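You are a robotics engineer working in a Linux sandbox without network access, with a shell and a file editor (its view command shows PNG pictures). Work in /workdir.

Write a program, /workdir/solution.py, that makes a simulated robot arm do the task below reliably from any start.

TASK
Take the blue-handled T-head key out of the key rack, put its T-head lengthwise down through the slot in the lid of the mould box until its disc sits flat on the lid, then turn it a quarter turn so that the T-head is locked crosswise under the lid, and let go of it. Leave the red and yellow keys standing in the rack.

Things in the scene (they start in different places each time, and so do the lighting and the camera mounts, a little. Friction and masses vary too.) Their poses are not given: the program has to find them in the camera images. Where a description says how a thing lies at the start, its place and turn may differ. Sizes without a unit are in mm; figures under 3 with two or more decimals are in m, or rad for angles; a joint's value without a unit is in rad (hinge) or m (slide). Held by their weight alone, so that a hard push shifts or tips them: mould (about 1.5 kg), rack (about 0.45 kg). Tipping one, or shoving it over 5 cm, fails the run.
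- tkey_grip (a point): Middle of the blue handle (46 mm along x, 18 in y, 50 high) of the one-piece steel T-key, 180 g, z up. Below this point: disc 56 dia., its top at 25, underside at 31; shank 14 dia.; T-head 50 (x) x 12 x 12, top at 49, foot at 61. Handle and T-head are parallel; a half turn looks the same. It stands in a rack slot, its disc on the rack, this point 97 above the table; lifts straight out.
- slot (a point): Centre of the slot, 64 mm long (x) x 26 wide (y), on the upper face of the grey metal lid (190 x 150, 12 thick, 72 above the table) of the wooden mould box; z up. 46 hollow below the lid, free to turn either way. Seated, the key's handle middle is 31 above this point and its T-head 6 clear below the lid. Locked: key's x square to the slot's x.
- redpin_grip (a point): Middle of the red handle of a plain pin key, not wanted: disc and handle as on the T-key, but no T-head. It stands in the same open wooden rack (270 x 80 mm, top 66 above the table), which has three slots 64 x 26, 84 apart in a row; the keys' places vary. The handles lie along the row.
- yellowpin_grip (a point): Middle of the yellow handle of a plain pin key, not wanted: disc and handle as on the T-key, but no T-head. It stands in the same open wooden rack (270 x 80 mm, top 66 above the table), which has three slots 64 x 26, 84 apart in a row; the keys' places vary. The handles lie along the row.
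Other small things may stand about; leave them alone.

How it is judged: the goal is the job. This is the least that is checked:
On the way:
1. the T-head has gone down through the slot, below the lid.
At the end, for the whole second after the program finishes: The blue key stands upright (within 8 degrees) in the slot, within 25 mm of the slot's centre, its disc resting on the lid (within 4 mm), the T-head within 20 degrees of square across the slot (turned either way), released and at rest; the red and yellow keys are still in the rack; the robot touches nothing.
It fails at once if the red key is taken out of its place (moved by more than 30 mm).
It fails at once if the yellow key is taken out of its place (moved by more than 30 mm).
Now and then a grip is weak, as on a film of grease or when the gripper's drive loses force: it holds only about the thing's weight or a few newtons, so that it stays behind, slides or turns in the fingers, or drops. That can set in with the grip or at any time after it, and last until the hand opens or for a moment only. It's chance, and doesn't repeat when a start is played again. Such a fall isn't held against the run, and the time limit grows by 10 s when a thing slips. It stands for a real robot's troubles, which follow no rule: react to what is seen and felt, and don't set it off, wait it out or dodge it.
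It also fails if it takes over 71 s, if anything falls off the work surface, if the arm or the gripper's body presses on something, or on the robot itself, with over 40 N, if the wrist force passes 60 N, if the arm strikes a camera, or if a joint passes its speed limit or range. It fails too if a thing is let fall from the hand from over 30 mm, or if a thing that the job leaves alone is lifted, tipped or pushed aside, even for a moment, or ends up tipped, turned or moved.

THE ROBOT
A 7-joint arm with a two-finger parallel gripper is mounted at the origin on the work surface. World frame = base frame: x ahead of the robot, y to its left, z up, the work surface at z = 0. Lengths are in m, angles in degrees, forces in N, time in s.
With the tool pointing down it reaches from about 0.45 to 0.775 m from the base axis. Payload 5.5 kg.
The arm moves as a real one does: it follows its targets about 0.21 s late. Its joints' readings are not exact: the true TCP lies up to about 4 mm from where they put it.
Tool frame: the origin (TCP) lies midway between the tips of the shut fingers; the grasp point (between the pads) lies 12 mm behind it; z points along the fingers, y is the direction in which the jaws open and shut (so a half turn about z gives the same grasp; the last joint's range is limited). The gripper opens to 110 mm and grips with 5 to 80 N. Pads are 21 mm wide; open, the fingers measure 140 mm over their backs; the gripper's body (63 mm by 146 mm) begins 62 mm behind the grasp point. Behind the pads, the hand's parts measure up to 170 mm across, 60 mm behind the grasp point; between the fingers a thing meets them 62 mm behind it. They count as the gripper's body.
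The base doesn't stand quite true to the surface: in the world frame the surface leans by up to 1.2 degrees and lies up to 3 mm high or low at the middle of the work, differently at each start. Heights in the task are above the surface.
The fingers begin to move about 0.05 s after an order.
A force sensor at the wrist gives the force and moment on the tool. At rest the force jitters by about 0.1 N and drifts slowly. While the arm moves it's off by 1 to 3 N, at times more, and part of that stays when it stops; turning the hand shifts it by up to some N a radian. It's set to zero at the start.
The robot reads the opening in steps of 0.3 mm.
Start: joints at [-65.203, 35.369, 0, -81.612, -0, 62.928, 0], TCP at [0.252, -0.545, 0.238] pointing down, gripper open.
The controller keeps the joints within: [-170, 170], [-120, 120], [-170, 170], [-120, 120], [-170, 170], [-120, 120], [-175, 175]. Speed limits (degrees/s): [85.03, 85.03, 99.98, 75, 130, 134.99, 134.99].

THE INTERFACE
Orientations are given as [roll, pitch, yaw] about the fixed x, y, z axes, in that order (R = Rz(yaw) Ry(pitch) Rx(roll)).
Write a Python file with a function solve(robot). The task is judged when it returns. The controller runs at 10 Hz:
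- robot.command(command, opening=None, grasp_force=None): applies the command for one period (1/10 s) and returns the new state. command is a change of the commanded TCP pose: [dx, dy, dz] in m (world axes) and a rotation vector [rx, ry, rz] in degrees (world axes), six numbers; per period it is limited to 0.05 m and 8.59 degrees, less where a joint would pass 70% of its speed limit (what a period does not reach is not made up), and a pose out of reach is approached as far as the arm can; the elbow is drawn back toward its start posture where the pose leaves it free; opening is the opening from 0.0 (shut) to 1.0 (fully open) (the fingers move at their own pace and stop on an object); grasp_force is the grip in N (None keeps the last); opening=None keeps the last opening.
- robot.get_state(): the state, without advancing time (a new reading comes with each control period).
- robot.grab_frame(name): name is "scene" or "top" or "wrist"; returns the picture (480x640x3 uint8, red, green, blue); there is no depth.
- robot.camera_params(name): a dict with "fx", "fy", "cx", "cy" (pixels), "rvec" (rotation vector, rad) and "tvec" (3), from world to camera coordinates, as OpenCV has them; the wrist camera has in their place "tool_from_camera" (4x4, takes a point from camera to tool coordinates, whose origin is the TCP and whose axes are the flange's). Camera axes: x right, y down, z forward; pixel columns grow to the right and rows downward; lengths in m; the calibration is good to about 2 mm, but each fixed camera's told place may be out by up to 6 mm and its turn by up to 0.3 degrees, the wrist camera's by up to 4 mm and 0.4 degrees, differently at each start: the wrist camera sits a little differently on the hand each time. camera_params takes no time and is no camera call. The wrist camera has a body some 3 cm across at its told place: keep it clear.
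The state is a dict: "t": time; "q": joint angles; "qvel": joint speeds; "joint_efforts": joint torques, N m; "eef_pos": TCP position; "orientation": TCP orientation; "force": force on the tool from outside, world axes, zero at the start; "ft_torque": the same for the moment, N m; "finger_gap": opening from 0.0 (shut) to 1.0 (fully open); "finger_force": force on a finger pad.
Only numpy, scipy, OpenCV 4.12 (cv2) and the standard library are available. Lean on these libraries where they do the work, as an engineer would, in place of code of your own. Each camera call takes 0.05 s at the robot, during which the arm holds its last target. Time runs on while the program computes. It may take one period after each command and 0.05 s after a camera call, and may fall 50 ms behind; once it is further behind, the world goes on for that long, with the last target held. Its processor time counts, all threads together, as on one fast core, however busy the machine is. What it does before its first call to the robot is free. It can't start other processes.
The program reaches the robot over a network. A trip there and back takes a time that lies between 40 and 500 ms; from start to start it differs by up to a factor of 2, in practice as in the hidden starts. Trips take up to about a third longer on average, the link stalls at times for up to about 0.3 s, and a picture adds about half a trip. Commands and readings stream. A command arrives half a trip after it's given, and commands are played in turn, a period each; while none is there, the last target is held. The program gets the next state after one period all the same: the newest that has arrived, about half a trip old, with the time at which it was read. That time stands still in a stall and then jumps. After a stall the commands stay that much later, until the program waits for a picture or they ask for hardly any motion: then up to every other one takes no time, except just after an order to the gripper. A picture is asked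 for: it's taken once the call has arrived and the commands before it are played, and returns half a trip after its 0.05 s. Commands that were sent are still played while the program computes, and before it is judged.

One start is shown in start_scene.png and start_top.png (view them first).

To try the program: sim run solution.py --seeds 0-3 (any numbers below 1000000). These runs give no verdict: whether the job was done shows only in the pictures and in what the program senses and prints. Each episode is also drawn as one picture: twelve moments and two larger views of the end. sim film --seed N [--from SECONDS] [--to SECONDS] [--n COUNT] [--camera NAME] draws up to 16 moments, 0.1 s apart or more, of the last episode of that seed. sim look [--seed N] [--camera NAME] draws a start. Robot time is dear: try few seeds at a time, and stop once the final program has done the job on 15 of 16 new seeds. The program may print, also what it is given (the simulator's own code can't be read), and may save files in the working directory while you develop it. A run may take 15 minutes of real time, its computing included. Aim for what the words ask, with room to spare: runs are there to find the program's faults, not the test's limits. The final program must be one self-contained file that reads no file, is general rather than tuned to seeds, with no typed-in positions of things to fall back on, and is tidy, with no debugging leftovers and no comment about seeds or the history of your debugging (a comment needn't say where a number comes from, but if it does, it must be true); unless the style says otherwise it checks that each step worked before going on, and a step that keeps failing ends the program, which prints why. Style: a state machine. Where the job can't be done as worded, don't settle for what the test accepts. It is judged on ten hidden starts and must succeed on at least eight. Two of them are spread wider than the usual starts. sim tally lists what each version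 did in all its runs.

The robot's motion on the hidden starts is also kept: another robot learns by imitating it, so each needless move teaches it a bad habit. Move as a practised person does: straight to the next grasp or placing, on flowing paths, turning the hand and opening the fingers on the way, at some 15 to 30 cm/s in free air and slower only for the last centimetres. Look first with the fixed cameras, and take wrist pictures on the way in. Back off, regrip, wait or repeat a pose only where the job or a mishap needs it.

View /workdir/start_scene.png

View /workdir/start_top.png

```bash
cd /workdir; ls -la; sim --help; sim run --help; sim look --help; sim film --help; nproc; python3 -c "import cv2,scipy,sys;print(cv2.__version__,scipy.__version__,sys.version)"
```

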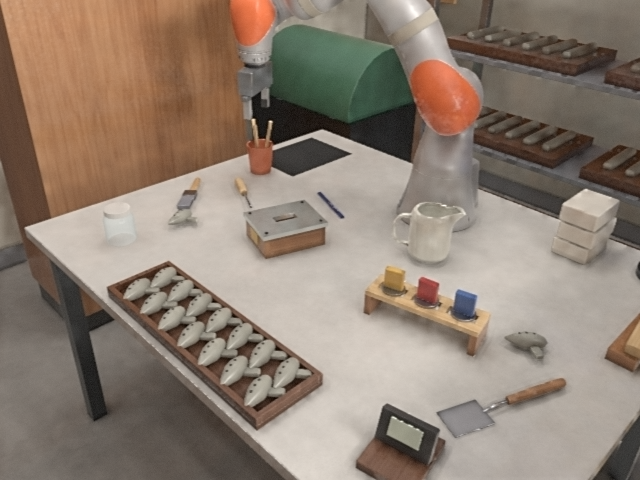

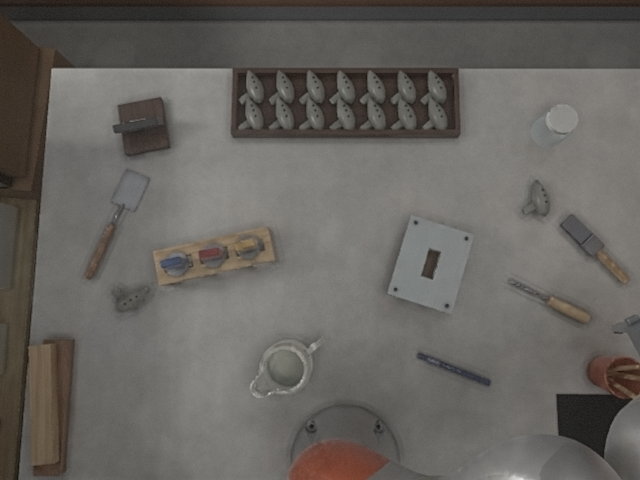

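```text
total 772
drwxr-xr-x  3 agent agent   4096 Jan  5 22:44 .
drwxr-xr-x 23 root  root    4096 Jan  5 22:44 ..
drwxr-xr-x  2 agent agent   4096 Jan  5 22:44 pics
-rw-r--r--  1 agent agent 410832 Jan  1  1970 start_scene.png
-rw-r--r--  1 agent agent 360628 Jan  1  1970 start_top.png
usage: sim [-h] {run,look,film,tally} ...

positional arguments:
  {run,look,film,tally}

options:
  -h, --help            show this help message and exit
usage: sim run [-h] [--seeds SEEDS] [--film] program

positional arguments:
  program

options:
  -h, --help     show this help message and exit
  --seeds SEEDS
  --film
usage: sim look [-h] [--seed SEED] [--camera CAMERA]

options:
  -h, --help       show this help message and exit
  --seed SEED
  --camera CAMERA
usage: sim film [-h] [--seed SEED] [--from START] [--to STOP] [--n N]
                [--camera CAMERA]

options:
  -h, --help       show this help message and exit
  --seed SEED
  --from START
  --to STOP
  --n N
  --camera CAMERA
4
4.12.0 1.16.1 3.13.15 (main, Aug  5 2026, 12:25:43) [GCC 15.3.0]
```

```bash
cd /workdir; for s in 1 2 3 4 5 6; do sim look --seed $s --camera top; done; sim look --seed 1 --camera wrist; ls pics; sim tally
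```

```text
picture: /workdir/pics/look_1.png
picture: /workdir/pics/look_2.png
picture: /workdir/pics/look_3.png
picture: /workdir/pics/look_4.png
picture: /workdir/pics/look_5.png
picture: /workdir/pics/look_6.png
picture: /workdir/pics/look_7.png
look_1.png
look_2.png
look_3.png
look_4.png
look_5.png
look_6.png
look_7.png
no runs yet
```

```bash
cd /workdir; python3 -c "
import cv2,numpy as np
I=[cv2.imread(f'pics/look_{i}.png') for i in range(1,8)]
print([i.shape for i in I])
cv2.imwrite('m.png',np.vstack([np.hstack(I[:3]),np.hstack(I[3:6])]))"
```

View /workdir/m.png

View /workdir/pics/look_7.png

```text
[(480, 640, 3), (480, 640, 3), (480, 640, 3), (480, 640, 3), (480, 640, 3), (480, 640, 3), (480, 640, 3)]
```

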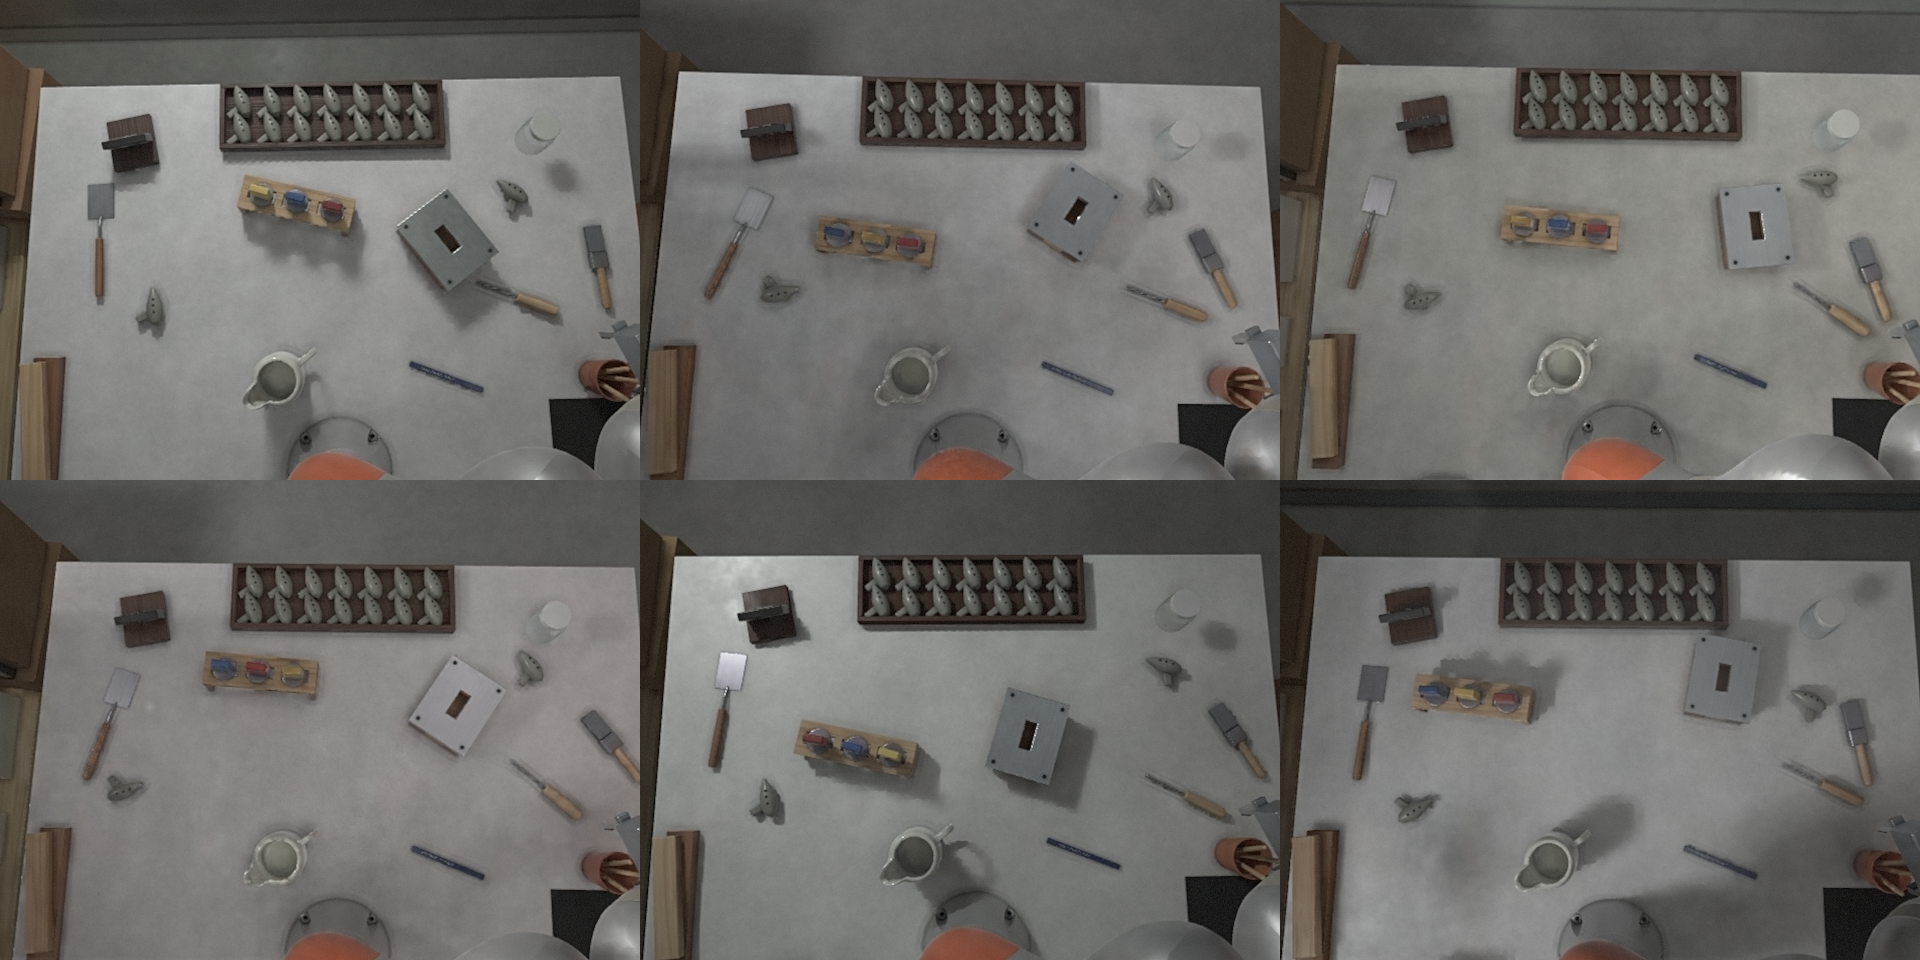

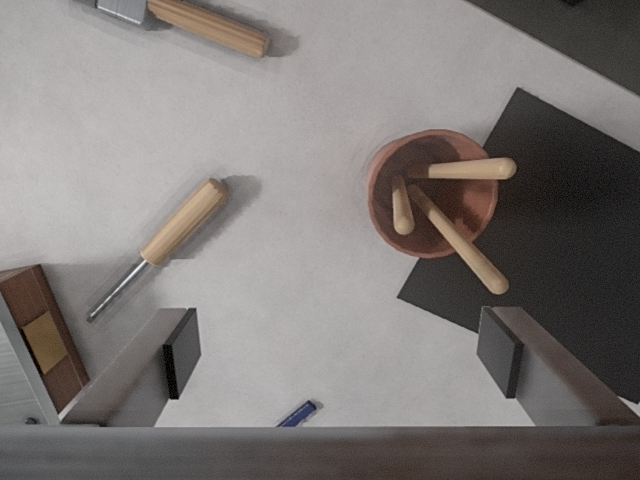

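```bash
cd /workdir; mkdir -p data; cat > grab.py <<'E'
import pickle,os,numpy as np
def solve(robot):
    d={'s':robot.get_state()}
    for n in('top','scene','wrist'):
        d[n]=robot.grab_frame(n); d[n+'_p']=robot.camera_params(n); print(n,robot.get_state()['t'])
    h=int(abs(d['top_p']['tvec'][0])*1e7)
    pickle.dump(d,open(f'data/start_{h}.pkl','wb'))
    print(h,d['s'],d['top_p'],d['scene_p'],d['wrist_p'])
E
sim run grab.py --seeds 0-3; ls data
```

```text
seed 0: ran (3.07 s)
  peaks (forces smoothed over 0.04 s; joint_speed as a share of its limit): {'wrist_N': 0.03, 'joint_speed': 0.0}
  printed:
    top 0.4083
    scene 0.9833
    wrist 1.6
    134295 {'t': 0.0, 'q': array([-6.52035661e+01,  3.53681488e+01,  1.85301484e-03, -8.16117131e+01,
           -2.27788727e-06,  6.29254772e+01,  1.81626321e-03]), 'qvel': array([-0.07854628, -0.01675237, -0.04674802, -0.00242402,  0.01950958,
            0.03136688,  0.01904938]), 'joint_efforts': array([-2.43719448e-01, -5.99960949e+01, -5.48972606e-01,  2.48205769e+01,
           -6.50360984e-01, -2.48288246e-02,  6.72745419e-03]), 'eef_pos': array([ 0.25167163, -0.54471317,  0.23751834]), 'orientation': array([1.79998926e+02, 9.46609481e-02, 1.14796128e+02]), 'force': array([0., 0., 0.]), 'ft_torque': array([-0.00312309, -0.00202013, -0.00469762]), 'finger_force': 0.0, 'finger_gap': 1.000180995475113} {'fx': 525.6109929461035, 'fy': 525.6109929461035, 'cx': 327.9725814314121, 'cy': 235.15188825489525, 'rvec': array([ 2.12749741, -2.14467491,  0.15795752]), 'tvec': array([0.01342955, 0.53839766, 1.18105062])} {'fx': 595.944220787252, 'fy': 595.944220787252, 'cx': 322.87538987428667, 'cy': 233.4759248254444, 'rvec': array([ 0.92102147,  2.28169535, -1.24945917]), 'tvec': array([ 0.34343064, -0.09828503,  1.83658928])} {'fx': 391.71582539085944, 'fy': 391.71582539085944, 'cx': 320.1613023808628, 'cy': 244.6809296356851, 'tool_from_camera': array([[-6.65027006e-04,  9.54413330e-01,  2.98487441e-01,
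            -7.64375763e-02],
           [-9.99999775e-01, -6.60453002e-04, -1.16191510e-04,
             1.05991849e-02],
           [ 8.62422004e-05, -2.98487452e-01,  9.54413555e-01,
            -1.38528140e-01],
           [ 0.00000000e+00,  0.00000000e+00,  0.00000000e+00,
             1.00000000e+00]])}
seed 1: ran (2.87 s)
  peaks (forces smoothed over 0.04 s; joint_speed as a share of its limit): {'wrist_N': 0.05, 'joint_speed': 0.0}
  printed:
    top 0.3417
    scene 0.8917
    wrist 1.4167
    354996 {'t': 0.0, 'q': array([-6.52023985e+01,  3.53692235e+01,  2.17010196e-04, -8.16128842e+01,
            3.26534074e-04,  6.29285657e+01, -4.91229862e-04]), 'qvel': array([-0.05534853, -0.00654333,  0.07958488,  0.05425321,  0.0570404 ,
            0.0767177 ,  0.03659058]), 'joint_efforts': array([ 9.54172159e-01, -6.01309753e+01,  3.43856213e-02,  2.47578196e+01,
           -5.82737934e-01, -7.38373885e-03,  6.56649551e-03]), 'eef_pos': array([ 0.25165816, -0.54468956,  0.23749976]), 'orientation': array([1.79999584e+02, 8.93266041e-02, 1.14798121e+02]), 'force': array([0., 0., 0.]), 'ft_torque': array([ 0.00463566, -0.01060617,  0.00313794]), 'finger_force': 0.0, 'finger_gap': 1.000180995475113} {'fx': 525.6109929461035, 'fy': 525.6109929461035, 'cx': 327.9725814314121, 'cy': 235.15188825489525, 'rvec': array([ 2.12187554, -2.1651141 ,  0.15858738]), 'tvec': array([0.03549964, 0.53524649, 1.20570407])} {'fx': 595.944220787252, 'fy': 595.944220787252, 'cx': 322.87538987428667, 'cy': 233.4759248254444, 'rvec': array([ 0.92708832,  2.24293006, -1.27248852]), 'tvec': array([ 0.33433084, -0.10370041,  1.81415212])} {'fx': 391.71582539085944, 'fy': 391.71582539085944, 'cx': 320.1613023808628, 'cy': 244.6809296356851, 'tool_from_camera': array([[-6.65027006e-04,  9.54413330e-01,  2.98487441e-01,
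            -7.64373181e-02],
           [-9.99999775e-01, -6.60453002e-04, -1.16191510e-04,
             1.05951340e-02],
           [ 8.62422004e-05, -2.98487452e-01,  9.54413555e-01,
            -1.38531104e-01],
           [ 0.00000000e+00,  0.00000000e+00,  0.00000000e+00,
             1.00000000e+00]])}
seed 2: ran (2.87 s)
  peaks (forces smoothed over 0.04 s; joint_speed as a share of its limit): {'wrist_N': 0.03, 'joint_speed': 0.0}
  printed:
    top 0.375
    scene 0.8667
    wrist 1.4083
    10616 {'t': 0.0, 'q': array([-6.52008175e+01,  3.53692660e+01,  9.72584038e-04, -8.16118296e+01,
           -9.47614521e-04,  6.29295045e+01,  2.90387077e-04]), 'qvel': array([ 0.04303479,  0.04375797,  0.04373674, -0.00280557,  0.02134467,
            0.06190261,  0.01310948]), 'joint_efforts': array([-5.28552911e-01, -5.99652671e+01, -6.94185413e-01,  2.48339662e+01,
           -6.62943959e-01, -2.69443154e-02, -1.17671247e-03]), 'eef_pos': array([ 0.2516764 , -0.54468534,  0.23750588]), 'orientation': array([-1.79999719e+02,  8.93998711e-02,  1.14800116e+02]), 'force': array([0., 0., 0.]), 'ft_torque': array([ 0.00116747,  0.00609079, -0.00331727]), 'finger_force': 0.0, 'finger_gap': 1.000180995475113} {'fx': 525.6109929461035, 'fy': 525.6109929461035, 'cx': 327.9725814314121, 'cy': 235.15188825489525, 'rvec': array([ 2.15785964, -2.12469455,  0.18939013]), 'tvec': array([1.06160798e-03, 5.40910160e-01, 1.20112253e+00])} {'fx': 595.944220787252, 'fy': 595.944220787252, 'cx': 322.87538987428667, 'cy': 233.4759248254444, 'rvec': array([ 0.95416342,  2.27938339, -1.27361243]), 'tvec': array([ 0.36594685, -0.11860796,  1.83941498])} {'fx': 391.71582539085944, 'fy': 391.71582539085944, 'cx': 320.1613023808628, 'cy': 244.6809296356851, 'tool_from_camera': array([[-6.65027006e-04,  9.54413330e-01,  2.98487441e-01,
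            -7.64356766e-02],
           [-9.99999775e-01, -6.60453002e-04, -1.16191510e-04,
             1.05884586e-02],
           [ 8.62422004e-05, -2.98487452e-01,  9.54413555e-01,
            -1.38535517e-01],
           [ 0.00000000e+00,  0.00000000e+00,  0.00000000e+00,
             1.00000000e+00]])}
seed 3: ran (2.37 s)
  peaks (forces smoothed over 0.04 s; joint_speed as a share of its limit): {'wrist_N': 0.03, 'joint_speed': 0.0}
  printed:
    top 0.2583
    scene 0.6083
    wrist 0.95
    246724 {'t': 0.0, 'q': array([-6.52019485e+01,  3.53690614e+01, -1.96076970e-04, -8.16119548e+01,
            1.90772274e-03,  6.29279406e+01,  6.53393279e-04]), 'qvel': array([ 0.00973366,  0.0301482 , -0.01608818, -0.05597172,  0.00243803,
           -0.02968108, -0.00200362]), 'joint_efforts': array([-1.20997593e+00, -6.04347046e+01, -1.03545836e+00,  2.45957495e+01,
           -6.92866992e-01,  2.57728239e-02,  8.05236682e-03]), 'eef_pos': array([ 0.2516697 , -0.54469632,  0.23750726]), 'orientation': array([1.79998412e+02, 9.10431954e-02, 1.14796370e+02]), 'force': array([0., 0., 0.]), 'ft_torque': array([-0.00308523, -0.00428903, -0.00655867]), 'finger_force': 0.0, 'finger_gap': 1.000180995475113} {'fx': 525.6109929461035, 'fy': 525.6109929461035, 'cx': 327.9725814314121, 'cy': 235.15188825489525, 'rvec': array([ 2.16061056, -2.1125441 ,  0.14583354]), 'tvec': array([0.0246724 , 0.51627731, 1.20534323])} {'fx': 595.944220787252, 'fy': 595.944220787252, 'cx': 322.87538987428667, 'cy': 233.4759248254444, 'rvec': array([ 0.95807192,  2.28835403, -1.26745901]), 'tvec': array([ 0.36596747, -0.1206122 ,  1.82689698])} {'fx': 391.71582539085944, 'fy': 391.71582539085944, 'cx': 320.1613023808628, 'cy': 244.6809296356851, 'tool_from_camera': array([[-6.65027006e-04,  9.54413330e-01,  2.98487441e-01,
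            -7.64357653e-02],
           [-9.99999775e-01, -6.60453002e-04, -1.16191510e-04,
             1.05959937e-02],
           [ 8.62422004e-05, -2.98487452e-01,  9.54413555e-01,
            -1.38529921e-01],
           [ 0.00000000e+00,  0.00000000e+00,  0.00000000e+00,
             1.00000000e+00]])}
4 run
start_10616.pkl
start_134295.pkl
start_246724.pkl
start_354996.pkl
```

```bash
cd /workdir; python3 -c "
import cv2,numpy as np,pickle,glob
rows=[]
for f in sorted(glob.glob('data/start*')):
    d=pickle.load(open(f,'rb')); p=d['top_p']
    K=np.array([[p['fx'],0,p['cx']],[0,p['fy'],p['cy']],[0,0,1]]);R=cv2.Rodrigues(p['rvec'])[0]
    print(-R.T@p['tvec'], -cv2.Rodrigues(d['scene_p']['rvec'])[0].T@d['scene_p']['tvec'])
    P=K@np.c_[R,p['tvec']]
    A=np.array([[0,-.001,.82],[-.001,0,.48],[0,0,.072],[0,0,1]])
    rows.append(cv2.warpPerspective(d['top'],P@A,(960,440),flags=cv2.WARP_INVERSE_MAP|cv2.INTER_CUBIC)[:,:,::-1])
cv2.imwrite('m.png',np.vstack([np.hstack(rows[:2]),np.hstack(rows[2:])]))"
```

View /workdir/m.png

```text
[0.33709933 0.02308692 1.27322869] [1.39762184 0.89862694 0.87781276]
[ 3.48089681e-01 -6.87290269e-04  1.25050632e+00] [1.3816948  0.89470091 0.88943494]
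[0.32935475 0.01663853 1.26935098] [1.38255711 0.89023345 0.88433721]
[0.35119934 0.02519938 1.2718079 ] [1.39792843 0.88404551 0.82337016]
```

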